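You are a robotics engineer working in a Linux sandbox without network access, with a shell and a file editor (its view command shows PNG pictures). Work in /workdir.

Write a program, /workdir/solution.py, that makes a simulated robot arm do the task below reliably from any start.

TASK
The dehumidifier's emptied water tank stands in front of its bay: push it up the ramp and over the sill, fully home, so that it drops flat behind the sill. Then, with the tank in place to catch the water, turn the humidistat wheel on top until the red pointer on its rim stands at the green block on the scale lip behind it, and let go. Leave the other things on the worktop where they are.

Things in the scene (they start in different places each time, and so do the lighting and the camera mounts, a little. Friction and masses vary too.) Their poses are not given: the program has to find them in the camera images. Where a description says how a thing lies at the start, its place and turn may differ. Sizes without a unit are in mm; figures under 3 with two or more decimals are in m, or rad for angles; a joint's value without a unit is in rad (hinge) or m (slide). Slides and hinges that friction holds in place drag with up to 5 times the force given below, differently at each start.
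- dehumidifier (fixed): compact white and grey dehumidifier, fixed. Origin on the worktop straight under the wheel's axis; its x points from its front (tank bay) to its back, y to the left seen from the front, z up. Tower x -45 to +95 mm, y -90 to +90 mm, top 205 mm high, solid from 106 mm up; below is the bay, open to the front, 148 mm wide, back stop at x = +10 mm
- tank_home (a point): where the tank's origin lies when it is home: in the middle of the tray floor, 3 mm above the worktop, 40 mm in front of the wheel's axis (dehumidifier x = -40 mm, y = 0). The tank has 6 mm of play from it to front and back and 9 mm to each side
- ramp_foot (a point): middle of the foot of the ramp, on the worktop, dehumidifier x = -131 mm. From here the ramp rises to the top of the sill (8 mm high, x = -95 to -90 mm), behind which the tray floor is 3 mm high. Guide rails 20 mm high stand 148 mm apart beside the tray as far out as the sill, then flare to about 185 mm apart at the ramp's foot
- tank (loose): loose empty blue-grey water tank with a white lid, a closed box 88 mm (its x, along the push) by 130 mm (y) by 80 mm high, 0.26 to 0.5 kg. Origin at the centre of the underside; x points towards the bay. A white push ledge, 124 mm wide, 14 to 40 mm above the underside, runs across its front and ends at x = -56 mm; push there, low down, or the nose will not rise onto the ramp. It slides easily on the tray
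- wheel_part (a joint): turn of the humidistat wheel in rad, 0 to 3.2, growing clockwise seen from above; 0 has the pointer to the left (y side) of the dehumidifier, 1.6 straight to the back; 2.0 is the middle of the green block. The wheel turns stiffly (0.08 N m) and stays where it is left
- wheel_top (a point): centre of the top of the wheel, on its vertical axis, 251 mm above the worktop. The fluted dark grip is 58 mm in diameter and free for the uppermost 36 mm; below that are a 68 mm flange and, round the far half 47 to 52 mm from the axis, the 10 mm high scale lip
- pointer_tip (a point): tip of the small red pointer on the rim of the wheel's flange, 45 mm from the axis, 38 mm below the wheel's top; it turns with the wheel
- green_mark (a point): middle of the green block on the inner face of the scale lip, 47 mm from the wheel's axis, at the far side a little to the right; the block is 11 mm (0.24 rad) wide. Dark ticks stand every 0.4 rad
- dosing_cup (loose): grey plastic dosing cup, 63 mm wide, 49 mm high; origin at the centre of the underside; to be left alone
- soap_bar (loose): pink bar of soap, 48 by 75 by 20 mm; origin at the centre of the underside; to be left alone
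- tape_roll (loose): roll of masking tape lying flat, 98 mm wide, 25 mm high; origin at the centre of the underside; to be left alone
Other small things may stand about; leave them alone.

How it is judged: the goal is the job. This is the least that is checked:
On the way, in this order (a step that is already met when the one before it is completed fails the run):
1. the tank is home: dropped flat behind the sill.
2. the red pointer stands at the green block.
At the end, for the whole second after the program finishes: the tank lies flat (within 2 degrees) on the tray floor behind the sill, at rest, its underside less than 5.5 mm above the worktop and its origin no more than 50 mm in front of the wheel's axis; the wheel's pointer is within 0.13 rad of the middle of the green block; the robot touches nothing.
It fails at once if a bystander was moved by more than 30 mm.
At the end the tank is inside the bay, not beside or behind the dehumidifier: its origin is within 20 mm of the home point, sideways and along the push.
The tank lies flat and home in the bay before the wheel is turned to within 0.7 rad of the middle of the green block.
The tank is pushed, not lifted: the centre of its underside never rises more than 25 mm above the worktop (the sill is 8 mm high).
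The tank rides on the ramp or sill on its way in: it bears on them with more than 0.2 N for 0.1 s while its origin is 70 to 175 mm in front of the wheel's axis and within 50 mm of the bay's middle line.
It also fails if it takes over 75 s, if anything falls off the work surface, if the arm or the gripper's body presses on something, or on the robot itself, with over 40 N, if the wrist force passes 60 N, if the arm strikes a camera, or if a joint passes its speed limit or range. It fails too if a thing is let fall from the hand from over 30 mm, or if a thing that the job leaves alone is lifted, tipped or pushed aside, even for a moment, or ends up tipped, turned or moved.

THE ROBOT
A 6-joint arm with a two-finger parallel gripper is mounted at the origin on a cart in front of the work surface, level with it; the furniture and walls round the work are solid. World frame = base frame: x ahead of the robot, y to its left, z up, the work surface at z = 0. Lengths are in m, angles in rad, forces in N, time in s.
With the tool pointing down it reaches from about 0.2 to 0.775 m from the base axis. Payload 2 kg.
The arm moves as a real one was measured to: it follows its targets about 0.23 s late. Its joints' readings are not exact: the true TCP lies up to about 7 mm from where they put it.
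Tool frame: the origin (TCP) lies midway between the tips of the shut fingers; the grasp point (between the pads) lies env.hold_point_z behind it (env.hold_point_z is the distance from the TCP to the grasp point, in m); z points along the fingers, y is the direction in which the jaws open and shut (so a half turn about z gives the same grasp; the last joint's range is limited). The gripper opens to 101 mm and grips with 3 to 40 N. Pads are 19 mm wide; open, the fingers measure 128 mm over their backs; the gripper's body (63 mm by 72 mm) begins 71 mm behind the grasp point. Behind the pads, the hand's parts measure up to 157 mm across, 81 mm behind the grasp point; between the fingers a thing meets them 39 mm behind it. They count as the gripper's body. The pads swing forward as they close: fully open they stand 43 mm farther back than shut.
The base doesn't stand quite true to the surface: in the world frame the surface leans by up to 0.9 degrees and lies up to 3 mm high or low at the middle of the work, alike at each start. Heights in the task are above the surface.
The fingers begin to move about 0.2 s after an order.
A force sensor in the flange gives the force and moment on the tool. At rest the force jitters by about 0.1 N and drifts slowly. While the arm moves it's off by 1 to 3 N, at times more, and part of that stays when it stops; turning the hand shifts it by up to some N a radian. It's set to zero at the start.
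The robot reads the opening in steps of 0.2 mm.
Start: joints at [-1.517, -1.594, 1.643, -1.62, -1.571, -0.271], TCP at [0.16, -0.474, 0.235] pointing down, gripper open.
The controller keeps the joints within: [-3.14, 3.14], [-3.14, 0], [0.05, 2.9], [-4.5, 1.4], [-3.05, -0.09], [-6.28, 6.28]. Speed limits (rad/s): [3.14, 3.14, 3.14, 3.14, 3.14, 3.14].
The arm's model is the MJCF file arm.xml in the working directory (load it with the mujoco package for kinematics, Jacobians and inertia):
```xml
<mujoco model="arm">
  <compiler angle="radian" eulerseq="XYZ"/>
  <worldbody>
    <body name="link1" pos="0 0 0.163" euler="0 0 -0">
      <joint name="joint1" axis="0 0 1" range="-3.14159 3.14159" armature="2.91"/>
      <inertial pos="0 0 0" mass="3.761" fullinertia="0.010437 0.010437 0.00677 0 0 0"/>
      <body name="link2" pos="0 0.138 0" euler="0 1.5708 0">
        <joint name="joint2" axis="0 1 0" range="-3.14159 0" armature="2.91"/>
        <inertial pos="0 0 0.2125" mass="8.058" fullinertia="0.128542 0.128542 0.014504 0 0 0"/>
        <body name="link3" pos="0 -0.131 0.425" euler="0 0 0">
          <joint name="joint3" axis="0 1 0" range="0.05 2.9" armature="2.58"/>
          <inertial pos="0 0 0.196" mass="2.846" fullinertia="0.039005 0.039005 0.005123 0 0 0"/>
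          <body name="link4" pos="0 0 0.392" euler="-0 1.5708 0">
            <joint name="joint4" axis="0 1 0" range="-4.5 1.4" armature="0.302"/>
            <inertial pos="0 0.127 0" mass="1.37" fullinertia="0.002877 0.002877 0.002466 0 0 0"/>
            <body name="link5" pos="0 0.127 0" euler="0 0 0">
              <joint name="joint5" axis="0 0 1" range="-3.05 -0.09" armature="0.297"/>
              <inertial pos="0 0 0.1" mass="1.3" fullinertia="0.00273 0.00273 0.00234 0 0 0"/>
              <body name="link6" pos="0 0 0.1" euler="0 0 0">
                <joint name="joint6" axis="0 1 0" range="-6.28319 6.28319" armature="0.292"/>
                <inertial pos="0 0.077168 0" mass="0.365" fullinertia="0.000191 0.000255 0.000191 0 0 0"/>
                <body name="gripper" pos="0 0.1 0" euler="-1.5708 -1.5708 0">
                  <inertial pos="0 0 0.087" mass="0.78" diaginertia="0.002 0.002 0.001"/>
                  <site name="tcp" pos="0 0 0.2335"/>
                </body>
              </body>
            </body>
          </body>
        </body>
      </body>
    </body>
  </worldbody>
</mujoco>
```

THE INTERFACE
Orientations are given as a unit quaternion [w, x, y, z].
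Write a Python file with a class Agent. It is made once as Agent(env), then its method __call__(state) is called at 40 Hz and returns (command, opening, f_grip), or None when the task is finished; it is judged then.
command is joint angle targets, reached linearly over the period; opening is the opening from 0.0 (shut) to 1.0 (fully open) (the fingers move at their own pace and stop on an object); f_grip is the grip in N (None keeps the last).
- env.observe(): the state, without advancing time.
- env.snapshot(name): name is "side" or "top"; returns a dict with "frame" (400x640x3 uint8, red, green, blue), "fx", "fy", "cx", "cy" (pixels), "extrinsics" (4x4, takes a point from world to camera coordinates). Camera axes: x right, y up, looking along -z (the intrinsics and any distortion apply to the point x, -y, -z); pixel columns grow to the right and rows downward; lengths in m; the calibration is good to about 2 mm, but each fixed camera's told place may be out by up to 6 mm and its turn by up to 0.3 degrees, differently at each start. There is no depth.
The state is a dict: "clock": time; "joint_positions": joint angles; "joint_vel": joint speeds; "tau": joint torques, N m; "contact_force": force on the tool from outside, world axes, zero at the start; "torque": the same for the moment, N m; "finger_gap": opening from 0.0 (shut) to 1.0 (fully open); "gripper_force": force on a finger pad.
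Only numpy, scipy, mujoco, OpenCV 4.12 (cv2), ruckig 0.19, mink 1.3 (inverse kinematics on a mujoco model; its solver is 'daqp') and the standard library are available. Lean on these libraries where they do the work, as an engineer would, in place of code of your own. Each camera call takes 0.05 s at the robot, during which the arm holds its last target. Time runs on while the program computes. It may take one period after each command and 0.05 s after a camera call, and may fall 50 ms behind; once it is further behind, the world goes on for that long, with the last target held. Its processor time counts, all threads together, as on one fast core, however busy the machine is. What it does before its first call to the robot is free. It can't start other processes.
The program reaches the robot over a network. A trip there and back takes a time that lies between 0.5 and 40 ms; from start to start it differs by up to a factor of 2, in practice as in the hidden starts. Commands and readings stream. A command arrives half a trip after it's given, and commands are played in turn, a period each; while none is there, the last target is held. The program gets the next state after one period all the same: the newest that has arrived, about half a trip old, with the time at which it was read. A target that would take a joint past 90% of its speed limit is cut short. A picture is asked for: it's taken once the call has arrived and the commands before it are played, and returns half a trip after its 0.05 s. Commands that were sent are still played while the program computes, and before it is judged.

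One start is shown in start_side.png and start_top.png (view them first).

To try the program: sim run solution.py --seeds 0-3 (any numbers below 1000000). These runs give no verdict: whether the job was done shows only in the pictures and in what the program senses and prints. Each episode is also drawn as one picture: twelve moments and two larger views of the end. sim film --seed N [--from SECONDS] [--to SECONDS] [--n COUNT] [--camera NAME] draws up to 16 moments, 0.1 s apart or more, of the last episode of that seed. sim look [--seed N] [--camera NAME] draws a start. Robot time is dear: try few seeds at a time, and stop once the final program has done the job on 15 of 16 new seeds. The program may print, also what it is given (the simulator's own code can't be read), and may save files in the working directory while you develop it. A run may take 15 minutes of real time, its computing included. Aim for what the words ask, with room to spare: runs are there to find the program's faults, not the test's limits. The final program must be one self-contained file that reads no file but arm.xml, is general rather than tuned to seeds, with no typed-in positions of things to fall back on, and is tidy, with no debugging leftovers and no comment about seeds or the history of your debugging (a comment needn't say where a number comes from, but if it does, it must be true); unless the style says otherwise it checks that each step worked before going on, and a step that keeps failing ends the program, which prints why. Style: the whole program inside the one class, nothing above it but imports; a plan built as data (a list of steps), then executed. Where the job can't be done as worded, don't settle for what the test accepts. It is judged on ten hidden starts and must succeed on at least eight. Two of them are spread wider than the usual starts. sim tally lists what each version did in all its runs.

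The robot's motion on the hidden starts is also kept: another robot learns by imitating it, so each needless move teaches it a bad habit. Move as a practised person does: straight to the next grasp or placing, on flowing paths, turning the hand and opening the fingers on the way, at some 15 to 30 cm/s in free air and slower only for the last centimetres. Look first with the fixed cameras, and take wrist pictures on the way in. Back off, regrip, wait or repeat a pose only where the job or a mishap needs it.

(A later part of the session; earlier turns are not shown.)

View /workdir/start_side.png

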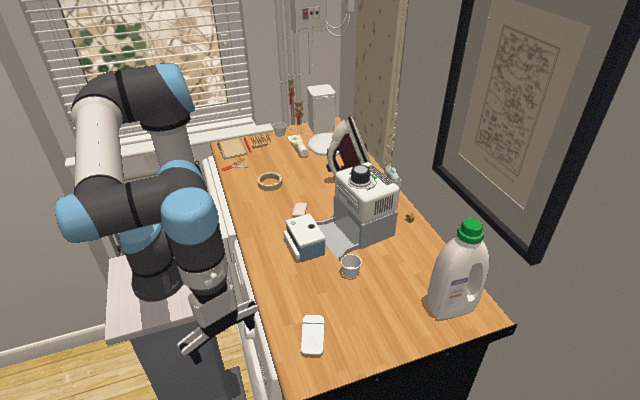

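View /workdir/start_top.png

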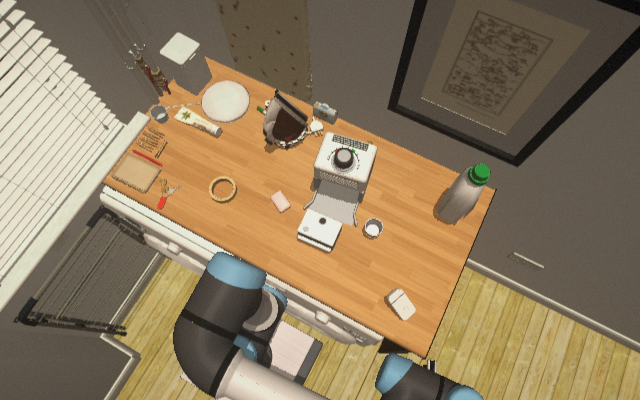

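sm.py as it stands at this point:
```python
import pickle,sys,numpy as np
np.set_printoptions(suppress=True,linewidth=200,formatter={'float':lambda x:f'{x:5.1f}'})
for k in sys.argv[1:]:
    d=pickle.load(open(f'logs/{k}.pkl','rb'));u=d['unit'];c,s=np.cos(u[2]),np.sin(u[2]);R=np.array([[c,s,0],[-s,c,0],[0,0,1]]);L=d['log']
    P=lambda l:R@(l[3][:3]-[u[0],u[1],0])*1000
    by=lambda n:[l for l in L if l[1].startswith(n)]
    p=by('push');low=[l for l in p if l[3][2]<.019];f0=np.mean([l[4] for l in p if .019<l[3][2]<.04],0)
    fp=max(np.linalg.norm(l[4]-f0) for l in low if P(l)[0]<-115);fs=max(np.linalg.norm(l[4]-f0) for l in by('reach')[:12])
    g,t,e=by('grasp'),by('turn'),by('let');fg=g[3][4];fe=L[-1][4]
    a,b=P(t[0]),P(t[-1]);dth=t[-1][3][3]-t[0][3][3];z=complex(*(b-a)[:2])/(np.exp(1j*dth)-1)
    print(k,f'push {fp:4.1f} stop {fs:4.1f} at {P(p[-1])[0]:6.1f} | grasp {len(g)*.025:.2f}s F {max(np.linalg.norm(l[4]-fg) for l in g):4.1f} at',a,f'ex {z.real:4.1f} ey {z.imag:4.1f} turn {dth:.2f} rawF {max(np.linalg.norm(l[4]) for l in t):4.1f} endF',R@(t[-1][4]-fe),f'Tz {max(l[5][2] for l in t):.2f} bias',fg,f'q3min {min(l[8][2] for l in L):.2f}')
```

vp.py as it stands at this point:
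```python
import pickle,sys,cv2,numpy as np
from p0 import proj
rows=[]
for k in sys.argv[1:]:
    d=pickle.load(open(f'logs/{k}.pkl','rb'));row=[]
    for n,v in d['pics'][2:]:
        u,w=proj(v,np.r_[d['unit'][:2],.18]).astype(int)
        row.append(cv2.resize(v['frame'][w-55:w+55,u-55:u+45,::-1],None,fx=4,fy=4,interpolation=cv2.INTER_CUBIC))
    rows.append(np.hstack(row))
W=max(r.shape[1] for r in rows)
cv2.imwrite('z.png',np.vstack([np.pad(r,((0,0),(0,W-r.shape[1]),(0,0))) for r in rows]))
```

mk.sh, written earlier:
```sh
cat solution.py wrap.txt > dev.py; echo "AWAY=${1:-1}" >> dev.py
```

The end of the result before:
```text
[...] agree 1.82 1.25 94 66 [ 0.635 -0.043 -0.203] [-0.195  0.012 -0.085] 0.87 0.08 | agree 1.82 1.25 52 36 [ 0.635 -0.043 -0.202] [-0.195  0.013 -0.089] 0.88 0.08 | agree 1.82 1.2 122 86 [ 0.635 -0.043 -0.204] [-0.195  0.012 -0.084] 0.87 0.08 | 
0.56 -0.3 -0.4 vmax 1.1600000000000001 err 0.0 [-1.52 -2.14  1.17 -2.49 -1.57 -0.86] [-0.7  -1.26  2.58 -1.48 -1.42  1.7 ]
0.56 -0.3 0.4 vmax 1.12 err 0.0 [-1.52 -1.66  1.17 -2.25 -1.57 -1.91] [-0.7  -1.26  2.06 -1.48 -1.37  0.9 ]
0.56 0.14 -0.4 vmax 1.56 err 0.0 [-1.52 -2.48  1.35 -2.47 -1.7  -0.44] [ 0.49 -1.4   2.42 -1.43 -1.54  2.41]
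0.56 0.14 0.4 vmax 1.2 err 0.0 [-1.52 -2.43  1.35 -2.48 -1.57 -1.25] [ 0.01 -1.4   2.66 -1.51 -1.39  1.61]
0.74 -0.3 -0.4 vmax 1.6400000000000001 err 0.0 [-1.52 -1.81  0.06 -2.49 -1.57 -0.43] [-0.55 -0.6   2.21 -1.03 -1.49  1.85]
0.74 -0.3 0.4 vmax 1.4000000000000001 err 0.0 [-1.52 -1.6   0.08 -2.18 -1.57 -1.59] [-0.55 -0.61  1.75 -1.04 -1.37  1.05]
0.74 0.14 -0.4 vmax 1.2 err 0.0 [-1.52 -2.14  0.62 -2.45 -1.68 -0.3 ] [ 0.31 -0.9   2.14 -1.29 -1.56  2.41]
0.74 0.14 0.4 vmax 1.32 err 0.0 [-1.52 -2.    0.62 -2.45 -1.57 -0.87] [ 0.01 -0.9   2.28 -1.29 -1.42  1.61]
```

```bash
cd /workdir; sed -n 1,300p solution.py; awk 'length>115' solution.py; sim run solution.py --seeds 100-107
```

```text
import cv2
import mink
import mujoco
import numpy as np
from scipy.ndimage import gaussian_filter1d, map_coordinates
from scipy.optimize import minimize
from scipy.spatial.transform import Rotation


class Agent:
    """Pushes the dehumidifier's tank home, then sets the humidistat wheel to green.

    A frame is (x, y, yaw) on the worktop. A hand pose is (x, y, z, yaw, tilt) of the
    TCP: the jaws open across the heading yaw, and tilt points the fingers along it.
    """

    DT = 0.025
    CAMERAS = ("top", "side")
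    TRIES = 3

    # Dehumidifier, in its own frame.
    TOWER_X, TOWER_Y, TOWER_Z = (-0.045, 0.095), 0.090, 0.205
    SILL_X, STOP_X, TRAY_Z = (-0.095, -0.090), 0.010, 0.003
    WHEEL_Z, GRIP_RADIUS, CAP_RADIUS = 0.251, 0.029, 0.021
    GREEN_Z, POINTER_Z = 0.215, 0.213
    WHEEL_BACK, WHEEL_GREEN = 1.6, 2.0

    # Tank, in its own frame.
    TANK_X, TANK_Y, TANK_Z, LEDGE_X = 0.044, 0.065, 0.080, -0.056

    # Hand.
    MAX_GAP, PUSH_GAP, WHEEL_GAP = 0.101, 0.060, 0.090
    PAD_EDGE = 0.006        # how far ahead of its middle a fingertip meets the ledge
    PAD_RETREAT = 0.011     # how far the fingertips stand behind the TCP at a 60 mm gap
    PUSH_TILT, PUSH_HEIGHT, GRASP_DEPTH = 0.2, 0.025, 0.020
    LIGHT_GRIP, FIRM_GRIP = 14.0, 40.0

    # The back stop is a force of STOP_FORCE within STOP_WINDOW of where the cameras put it.
    STOP_WINDOW, STOP_FORCE, JAM_FORCE = 0.018, 8.0, 22.0

    # Speeds in m/s, the last in rad/s.
    TRAVEL, NEAR, PUSH, CREEP, TURN = 0.28, 0.12, 0.09, 0.022, 1.1

    class StepFailed(Exception):
        """A step did not have the result it should."""

    def __init__(self, env):
        self.env = env
        model = mujoco.MjModel.from_xml_path("arm.xml")
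        self.ik, self.fk = mink.Configuration(model), mink.Configuration(model)
        self.ik_task = mink.FrameTask("tcp", "site", position_cost=1.0, orientation_cost=0.3)
        self.ik_limits = [mink.ConfigurationLimit(model)]

        self.state = env.observe()
        self.ik.update(np.array(self.state["joint_positions"]))
        self.lookout = self.target = self.hand_pose()
        self.gap, self.grip = self.MAX_GAP, self.FIRM_GRIP
        self.force_zero = np.zeros(3)
        self.pushed = False
        self.program = self.execute(self.plan())

    def __call__(self, state):
        self.state = state
        pose = next(self.program, None)
        if pose is None:
            return None
        self.target = np.array(pose)
        return self.solve_ik(self.target), self.gap / self.MAX_GAP, self.grip

    # ------------------------------------------------------------------- plan

    def plan(self):
        """The steps. After one fails, `recover` runs and the plan goes on from `resume`."""
        return [
            {"name": "survey", "do": self.survey, "check": None,
             "recover": None, "resume": "survey"},
            {"name": "push tank", "do": self.push_tank, "check": self.check_back_stop,
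             "recover": self.withdraw, "resume": "survey"},
            {"name": "reach wheel", "do": self.reach_wheel, "check": self.check_tank_home,
             "recover": self.withdraw, "resume": "survey"},
            {"name": "grasp wheel", "do": self.grasp_wheel, "check": self.check_grasp,
             "recover": self.open_hand, "resume": "grasp wheel"},
            {"name": "turn wheel", "do": self.turn_wheel, "check": self.check_pointer,
             "recover": None, "resume": "turn wheel"},
            {"name": "let go", "do": self.let_go, "check": self.check_released,
             "recover": self.lower_hand, "resume": "grasp wheel"},
        ]

    def execute(self, plan):
        """Runs the plan, yielding one hand pose per period."""
        names = [step["name"] for step in plan]
        failures = dict.fromkeys(names, 0)
        index = 0
        while index < len(plan):
            step = plan[index]
            try:
                yield from step["do"]() or ()
                if step["check"]:
                    step["check"]()
                index += 1
            except self.StepFailed as why:
                failures[step["name"]] += 1
                print(f"Step '{step['name']}' failed: {why}.")
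                if failures[step["name"]] == self.TRIES:
                    print(f"Giving up after {self.TRIES} tries.")
                    if self.gap == 0:
                        yield from self.let_go()
                    return
                if step["recover"]:
                    yield from step["recover"]()
                index = names.index(step["resume"])
        print("The tank is home and the pointer stands at the green block.")

    # ------------------------------------------------------------------ steps

    def survey(self):
        """Finds the dehumidifier, the tank and the pointer with both cameras."""
        views = {name: self.env.snapshot(name) for name in self.CAMERAS}
        self.seen = self.find_dehumidifier(views)
        self.unit = np.mean(list(self.seen.values()), axis=0)
        self.ahead = np.array([np.cos(self.unit[2]), np.sin(self.unit[2]), 0, 0, 0])
        x = self.find_tank_in_bay(views["side"], self.seen["side"]) if self.pushed else None
        self.tank = self.find_tank(views) if x is None else np.array([x, 0, 0])
        self.wheel = self.find_pointer(views["top"], self.seen["top"])
        self.tolerance = 0.08
        if self.wheel is None:
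            # An unseen pointer is behind the grip; a stricter check of the turn makes up for that.
            self.tolerance = 0.05
            x, y = self.unit[:2] - np.linalg.inv(views["top"]["extrinsics"])[:2, 3]
            self.wheel = self.WHEEL_BACK - (np.arctan2(y, x) - self.unit[2])

    def push_tank(self):
        """Swings down behind the tank and steers it in with two fingertips until it stops."""
        self.gap, self.pushed = self.PUSH_GAP, True
        behind = self.push_pose(self.tank, back=0.025)
        above = self.push_pose(self.tank, back=0.05) + [0, 0, 0.16, 0, 0]
        halfway = (self.target + above) / 2
        halfway[2] = self.target[2]
        swing = self.bezier([self.target, halfway, above, behind])
        route = [(pose, self.TRAVEL if pose[2] > 0.05 else self.NEAR) for pose in swing]

        stop_x = self.STOP_X - self.TANK_X
        stations = [self.tank, (self.SILL_X[0] - self.TANK_X, 0, 0), (stop_x - 0.014, 0, 0)]
        route += [(self.push_pose(tank), self.PUSH) for tank in stations
                  if self.tank[0] <= tank[0] <= stations[-1][0]]
        route += [(self.push_pose((stop_x + 0.02, 0, 0)), self.CREEP)]

        at_stop = self.push_pose((stop_x, 0, 0))
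        for pose in self.trajectory(route):
            hand = self.hand_pose()
            self.to_stop = (at_stop - hand) @ self.ahead
            stopped = self.to_stop < self.STOP_WINDOW and -self.force() @ self.ahead[:3] > self.STOP_FORCE
            if hand[2] > behind[2] + 0.005:
                self.watch_free_air()
            elif stopped or np.linalg.norm(self.force()) > self.JAM_FORCE:
                self.target = hand
                return
            yield pose
        raise self.StepFailed("the tank met no back stop")

    def reach_wheel(self):
        """Rises in front of the tower and comes down round the wheel, opening on the way."""
        clear = self.target - 0.012 * self.ahead + [0, 0, 0.004, 0, 0]
        swing = self.bezier([clear, self.wheel_pose(-0.14, -0.05), self.wheel_pose(-0.14, 0.07),
                             self.wheel_pose(0, 0.07), self.wheel_pose()])
        route = [(clear, self.NEAR)] + [(pose, self.TRAVEL) for pose in swing[:-2]]
        route += [(pose, self.NEAR) for pose in swing[-2:]]
        for pose in self.trajectory(route):
            if pose[2] > self.TANK_Z:
                self.gap = self.WHEEL_GAP
                self.watch_free_air()
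            yield pose

    def grasp_wheel(self):
        """Closes lightly, lets the wheel centre the hand, then grips firmly."""
        self.gap, self.grip = 0.0, self.LIGHT_GRIP
        held = 0
        for _ in range(round(3 / self.DT)):
            if self.state["gripper_force"] < 2:
                yield self.target
                continue
            held += self.wheel_in_hand()
            if held > 4:
                self.grip = self.FIRM_GRIP
            if held > 10:
                return
            yield self.floating(self.target)

    def turn_wheel(self):
        """Turns the hand about its own axis, which is left to follow the wheel's."""
        self.grip = self.FIRM_GRIP
        goal = self.target - [0, 0, 0, self.WHEEL_GREEN - self.wheel, 0]
        for pose in self.trajectory([(goal, self.NEAR)]):
            yield self.floating(pose)
        for _ in range(round(0.5 / self.DT)):
            if abs(self.hand_pose()[3] - goal[3]) < 0.02:
                break
            yield self.floating(goal)
        self.wheel = self.WHEEL_GREEN

    def let_go(self):
        self.gap = self.WHEEL_GAP
        self.held_at = self.target
        yield from [self.target] * 4
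        yield from self.trajectory([(self.target + [0, 0, 0.05, 0, 0], 0.2)])

    # ----------------------------------------------------------------- checks

    def check_back_stop(self):
        if self.to_stop > self.STOP_WINDOW:
            raise self.StepFailed(f"the tank stuck {self.to_stop * 1000:.0f} mm short of the back stop")

    def check_tank_home(self):
        x = self.find_tank_in_bay(self.env.snapshot("side"), self.seen["side"])
        if x is None or x - self.TANK_X < self.SILL_X[1]:
            raise self.StepFailed("the side camera does not show the tank behind the sill")

    def check_grasp(self):
        if not self.wheel_in_hand():
            raise self.StepFailed("the fingers did not close on the wheel")

    def check_pointer(self):
        """A pointer that a finger hides is left to the check after letting go."""
        wheel = self.find_pointer(self.env.snapshot("side"), self.seen["side"])
        if wheel is not None:
            self.require_green(wheel, self.tolerance)

    def check_released(self):
        if self.state["gripper_force"] > 1:
            raise self.StepFailed("the fingers still touch the wheel")
        wheel = self.find_pointer(self.env.snapshot("side"), self.seen["side"])
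        if wheel is None:
            self.wheel = self.WHEEL_GREEN - 0.6
            raise self.StepFailed("the pointer has not come round into the side camera's view")
        self.require_green(wheel, 0.11)

    def require_green(self, wheel, tolerance):
        if abs(wheel - self.WHEEL_GREEN) > tolerance:
            self.wheel = wheel
            raise self.StepFailed(f"the pointer is {wheel - self.WHEEL_GREEN:+.2f} rad from the green block")

    def wheel_in_hand(self):
        return abs(self.state["finger_gap"] * self.MAX_GAP - 2 * self.GRIP_RADIUS) < 0.003

    def watch_free_air(self):
        """Stops at a knock; otherwise lets the force's zero follow the sensor's drift."""
        if np.linalg.norm(self.force()) > self.JAM_FORCE:
            self.target = self.hand_pose()
            raise self.StepFailed("the hand ran into something")
        self.force_zero += 0.15 * self.force()

    # ------------------------------------------------------------- recoveries

    def withdraw(self):
        """Backs away from the dehumidifier to where both cameras have a clear view."""
        rise = [0, 0, 0.04 if self.target[2] > self.TANK_Z else 0.005, 0, 0]
        clear = self.target - 0.02 * self.ahead + rise
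        above = clear - 0.03 * self.ahead
        above[2] = max(clear[2], self.lookout[2])
        yield from self.trajectory([(clear, self.NEAR), (above, self.TRAVEL), (self.lookout, self.TRAVEL)])
        self.force_zero = np.zeros(3)

    def open_hand(self):
        self.gap = self.WHEEL_GAP
        yield from [self.target] * round(0.6 / self.DT)

    def lower_hand(self):
        yield from self.trajectory([(self.held_at, self.NEAR)])

    # ----------------------------------------------------------------- motion

    def push_pose(self, tank, back=0.0):
        """Hand pose with both fingertips `back` short of the ledge of a tank at `tank`."""
        sin, cos = np.sin(self.PUSH_TILT), np.cos(self.PUSH_TILT)
        x = self.LEDGE_X - back - self.PAD_EDGE * cos + self.PAD_RETREAT * sin
        z = self.PUSH_HEIGHT - self.PAD_RETREAT * cos
        point = self.place(self.unit, self.place(tank, np.array([x, 0.0, z])))
        return np.r_[point, self.unit[2] + tank[2], self.PUSH_TILT]

    def wheel_pose(self, x=0.0, z=0.0):
        """Hand pose (x, z) off the grasp, corrected by where the back stop was felt."""
        height = self.WHEEL_Z - self.GRASP_DEPTH - self.PAD_RETREAT
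        point = self.place(self.unit, np.array([x - self.to_stop, 0, height + z]))
        return np.r_[point, self.unit[2], 0]

    def floating(self, pose):
        """`pose` moved to where the hand has been pushed, so that loads on it die away."""
        return np.r_[self.hand_pose()[:3], pose[3:]]

    def hand_pose(self):
        """The hand's pose according to the joint readings."""
        self.fk.update(np.array(self.state["joint_positions"]))
        tcp = self.fk.get_transform_frame_to_world("tcp", "site")
        axes = tcp.rotation().as_matrix()
        yaw = np.arctan2(axes[0, 1], -axes[1, 1])
        return np.r_[tcp.translation(), yaw, np.arcsin(axes[2, 0])]

    def solve_ik(self, pose):
        turn = Rotation.from_euler("ZYX", [pose[3], -pose[4], np.pi]).as_matrix()
        self.ik_task.set_target(mink.SE3.from_rotation_and_translation(mink.SO3.from_matrix(turn), pose[:3]))
seed 100: ran (12.67 s, 0.06 s of it while the program computed)
  peaks (forces smoothed over 0.04 s; joint_speed as a share of its limit): {'wrist_N': 29.05, 'joint_speed': 0.35}
  printed:
    The tank is home and the pointer stands at the green block.
seed 101: ran (12.52 s, 0.06 s of it while the program computed)
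  peaks (forces smoothed over 0.04 s; joint_speed as a share of its limit): {'wrist_N': 19.61, 'joint_speed': 0.35}
  printed:
    The tank is home and the pointer stands at the green block.
seed 102: ran (12.39 s, 0.06 s of it while the program computed)
  peaks (forces smoothed over 0.04 s; joint_speed as a share of its limit): {'wrist_N': 20.28, 'joint_speed': 0.35}
  printed:
    Step 'turn wheel' failed: the pointer is -0.08 rad from the green block.
    The tank is home and the pointer stands at the green block.
seed 103: ran (12.67 s, 0.06 s of it while the program computed)
  peaks (forces smoothed over 0.04 s; joint_speed as a share of its limit): {'wrist_N': 27.66, 'joint_speed': 0.35}
  printed:
    The tank is home and the pointer stands at the green block.
seed 104: ran (13.24 s, 0.06 s of it while the program computed)
  peaks (forces smoothed over 0.04 s; joint_speed as a share of its limit): {'wrist_N': 22.14, 'joint_speed': 0.35}
  printed:
    The tank is home and the pointer stands at the green block.
seed 105: ran (12.3 s, 0.07 s of it while the program computed)
  peaks (forces smoothed over 0.04 s; joint_speed as a share of its limit): {'wrist_N': 19.61, 'joint_speed': 0.35}
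  printed:
    The tank is home and the pointer stands at the green block.
seed 106: ran (12.68 s, 0.05 s of it while the program computed)
  peaks (forces smoothed over 0.04 s; joint_speed as a share of its limit): {'wrist_N': 20.41, 'joint_speed': 0.35}
  printed:
    The tank is home and the pointer stands at the green block.
seed 107: ran (12.52 s, 0.06 s of it while the program computed)
  peaks (forces smoothed over 0.04 s; joint_speed as a share of its limit): {'wrist_N': 18.75, 'joint_speed': 0.35}
  printed:
    The tank is home and the pointer stands at the green block.
seed 100 drawn, picture: /workdir/pics/film_32_100.png
seed 101 drawn, picture: /workdir/pics/film_32_101.png
seed 102 drawn, picture: /workdir/pics/film_32_102.png
seed 103 drawn, picture: /workdir/pics/film_32_103.png
seed 104 drawn, picture: /workdir/pics/film_32_104.png
seed 105 drawn, picture: /workdir/pics/film_32_105.png
seed 106 drawn, picture: /workdir/pics/film_32_106.png
seed 107 drawn, picture: /workdir/pics/film_32_107.png
8 run
```

```bash
cd /workdir; cat > ends.py <<'E'
import cv2,sys,numpy as np
ims=[]
for f in sys.argv[1:]:
    im=cv2.imread(f);ims.append(cv2.resize(im[800:1020,850:1070],None,fx=2.3,fy=2.3,interpolation=cv2.INTER_CUBIC))
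cv2.imwrite('z.png',np.vstack([np.hstack(ims[k:k+4]) for k in range(0,len(ims),4)]))
E
python ends.py pics/film_32_10?.png
cat > f3.txt <<'E'
B2=Agent
class Agent(B2):
    def require_green(s,w,t): print('side',round(w,3))
    def survey(s): B2.survey(s); print('start',s.wheel,s.tolerance)
E
sh mk.sh; cat dev.py f3.txt > d3.py; sim run d3.py --seeds 102; python sm.py 9; cp z.png ends.png; python vp.py 9
```

View /workdir/ends.png

View /workdir/z.png

```text
seed 102: ran (13.9 s, 0.06 s of it while the program computed)
  peaks (forces smoothed over 0.04 s; joint_speed as a share of its limit): {'wrist_N': 20.28, 'joint_speed': 0.35}
  printed:
    start 0.9138055586446798 0.08
    side 1.917
    side 1.957
    The tank is home and the pointer stands at the green block.
    done at 10.34 unit [ 0.627 -0.158 -0.081] tank [-0.189 -0.001  0.013] to_stop 0.0021
    final top 1.9780496285768023
    final side 1.954623804077381
    log 9
seed 102 drawn, picture: /workdir/pics/film_33_102.png
1 run
9 push  5.1 stop 23.0 at  -96.1 | grasp 0.70s F 10.7 at [ -2.0   1.0 220.8] ex -1.2 ey  0.2 turn -1.06 rawF  4.9 endF [ -1.9  -1.6  -2.0] Tz 0.12 bias [  0.2   0.2   0.7] q3min 1.15
```

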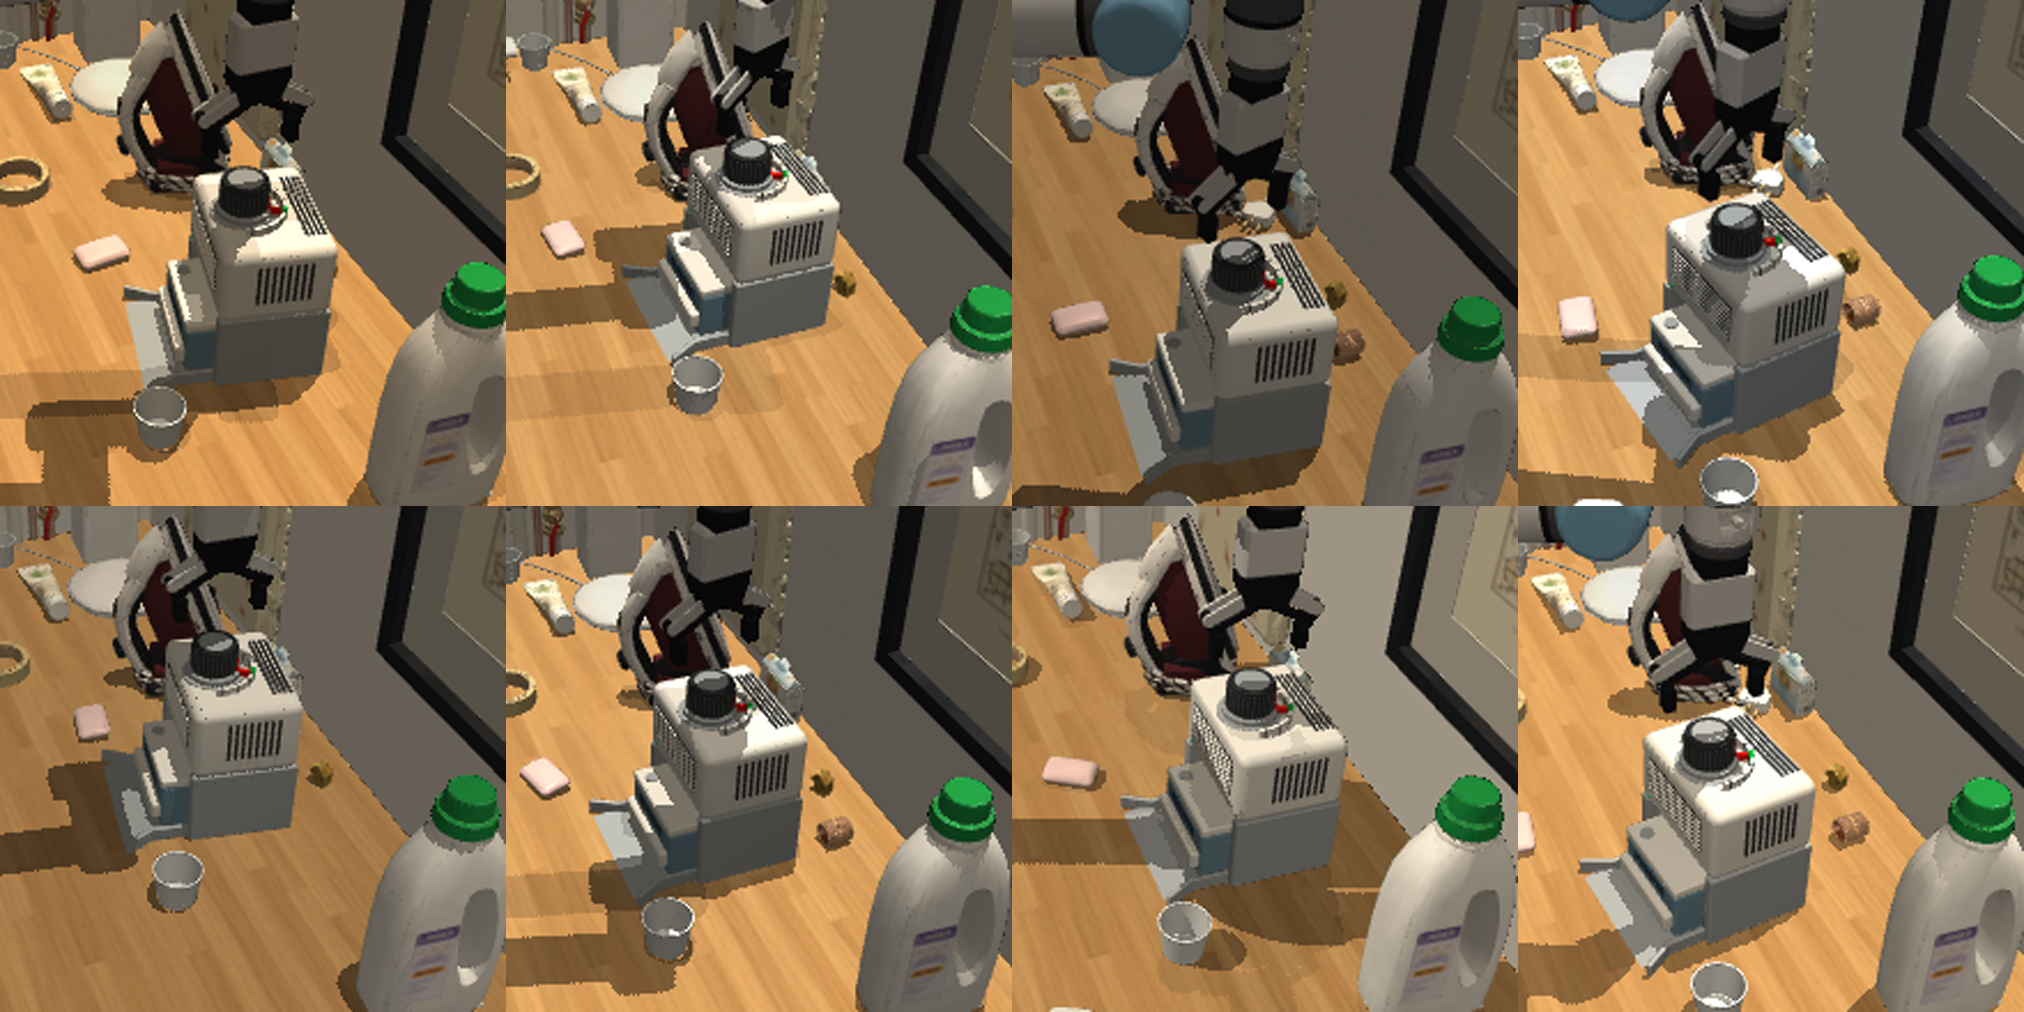

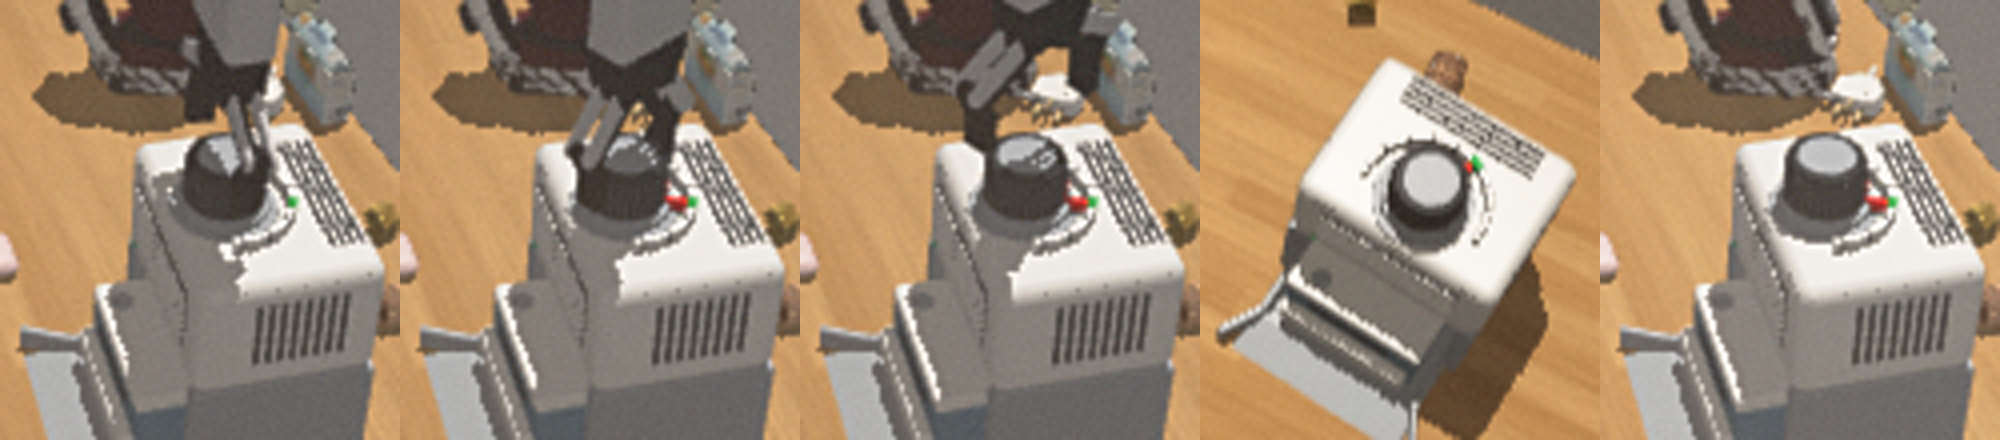

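```bash
cd /workdir; cat > tp3.py <<'E'
import pickle,numpy as np,itertools,cv2
from solution import Agent as A
a=A.__new__(A);np.set_printoptions(precision=2,suppress=True,linewidth=220)
D=[pickle.load(open(f'logs/{k}.pkl','rb')) for k in range(10)]
def est(v,f,mode,r0,z):
    t=a.tint(v,0,25);R=v['frame'][...,0].astype(np.float32)
    img={'lin':t,'sat':np.minimum(t,40),'ratio':t/(R+20)*150,'sq':t*t/100}[mode]
    a.GRIP_RADIUS=r0;b=a.bearing(v,img,f,.05,z);a.GRIP_RADIUS=.029;return 1.6-b
for mode,r0 in itertools.product(('lin','sat','ratio','sq'),(.029,.034,.038)):
  best=[]
  for z in np.arange(.211,.216,.00025):
    E=[]
    for k,d in enumerate(D):
        P=d['pics'];truth=a.find_pointer(P[-2][1],d['seen']['top'])
        E+=[est(v,d['seen']['side'],mode,r0,z)-truth for n,v in P[-(3 if k in(0,8) else 4):] if n=='side']
    E=np.array(E);best.append((np.sqrt((E**2).mean()),z,E))
  r,z,E=min(best,key=lambda b:b[0]);print(mode,r0,round(z,5),round(r,3),round(abs(E).max(),3),E)
print([round(a.find_pointer(d['pics'][-2][1],d['seen']['top']),3) for d in D])
E
python tp3.py
```

```text
lin 0.029 0.21325 0.031 0.071 [ 0.07  0.02  0.01  0.04 -0.02 -0.01  0.    0.01 -0.02 -0.   -0.    0.06  0.03  0.03 -0.05 -0.04 -0.03  0.   -0.02 -0.01 -0.05 -0.   -0.    0.03  0.01 -0.05 -0.01 -0.02]
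lin 0.034 0.213 0.031 0.079 [ 0.08  0.02  0.01  0.04 -0.02 -0.02 -0.    0.   -0.02 -0.01 -0.    0.06  0.03  0.03 -0.05 -0.04 -0.03  0.   -0.03 -0.01 -0.04  0.    0.    0.03 -0.   -0.04 -0.02 -0.02]
lin 0.038 0.213 0.031 0.092 [ 0.09  0.03  0.01  0.04 -0.02 -0.02 -0.   -0.   -0.03 -0.01  0.    0.07  0.03  0.04 -0.04 -0.04 -0.03  0.01 -0.01 -0.    0.    0.02  0.02  0.02 -0.01 -0.03 -0.01 -0.01]
sat 0.029 0.21225 0.029 0.063 [ 0.06  0.01  0.01  0.02 -0.03 -0.01 -0.   -0.   -0.03 -0.01 -0.02  0.03  0.03  0.03 -0.06 -0.05 -0.04  0.01 -0.03 -0.02 -0.04  0.    0.    0.03  0.01 -0.04 -0.03 -0.03]
sat 0.034 0.21225 0.028 0.065 [ 0.07  0.02  0.01  0.03 -0.03 -0.01  0.    0.   -0.02 -0.   -0.    0.04  0.04  0.04 -0.06 -0.04 -0.04  0.01 -0.02 -0.01 -0.02  0.02  0.02  0.03  0.02 -0.03 -0.02 -0.01]
sat 0.038 0.212 0.032 0.068 [ 0.07  0.02 -0.01  0.02 -0.03 -0.02 -0.01 -0.01 -0.04 -0.02  0.    0.02  0.03  0.03 -0.06 -0.05 -0.04  0.   -0.    0.   -0.01  0.06  0.05  0.05 -0.01 -0.03 -0.02 -0.01]
ratio 0.029 0.2125 0.026 0.055 [ 0.04  0.02 -0.01  0.02 -0.02 -0.02 -0.   -0.   -0.03 -0.01 -0.02  0.04  0.02  0.03 -0.06 -0.05 -0.04 -0.01 -0.02 -0.01 -0.03 -0.01 -0.02  0.01 -0.01 -0.04 -0.02 -0.02]
ratio 0.034 0.2125 0.026 0.061 [ 0.06  0.04 -0.    0.03 -0.01 -0.02  0.    0.   -0.03 -0.01 -0.    0.05  0.03  0.04 -0.05 -0.04 -0.03 -0.   -0.02  0.   -0.01  0.   -0.    0.01 -0.01 -0.03 -0.02 -0.01]
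ratio 0.038 0.2125 0.028 0.075 [ 0.08  0.05 -0.01  0.03 -0.01 -0.02 -0.   -0.   -0.03 -0.01  0.01  0.05  0.03  0.04 -0.04 -0.04 -0.03  0.   -0.    0.01 -0.    0.01  0.01  0.01 -0.02 -0.03 -0.01 -0.01]
sq 0.029 0.2135 0.038 0.087 [ 0.09  0.03  0.03  0.06 -0.02 -0.02 -0.    0.01 -0.03 -0.02 -0.01  0.09  0.03  0.04 -0.05 -0.04 -0.03  0.   -0.03 -0.01 -0.05 -0.03 -0.01  0.03  0.   -0.06 -0.02 -0.02]
sq 0.034 0.21325 0.038 0.091 [ 0.09  0.02  0.02  0.06 -0.02 -0.03 -0.01 -0.   -0.04 -0.02 -0.01  0.08  0.02  0.03 -0.06 -0.05 -0.03 -0.   -0.04 -0.02 -0.03 -0.   -0.    0.03 -0.   -0.06 -0.03 -0.03]
sq 0.038 0.21325 0.038 0.108 [ 0.11  0.03  0.02  0.06 -0.02 -0.03 -0.01 -0.01 -0.04 -0.03 -0.01  0.08  0.03  0.04 -0.04 -0.04 -0.03  0.   -0.03 -0.01 -0.    0.01  0.01  0.02 -0.01 -0.05 -0.03 -0.02]
[np.float64(1.993), np.float64(1.99), np.float64(1.987), np.float64(1.994), np.float64(1.955), np.float64(1.994), np.float64(1.966), np.float64(2.037), np.float64(1.988), np.float64(1.978)]
```

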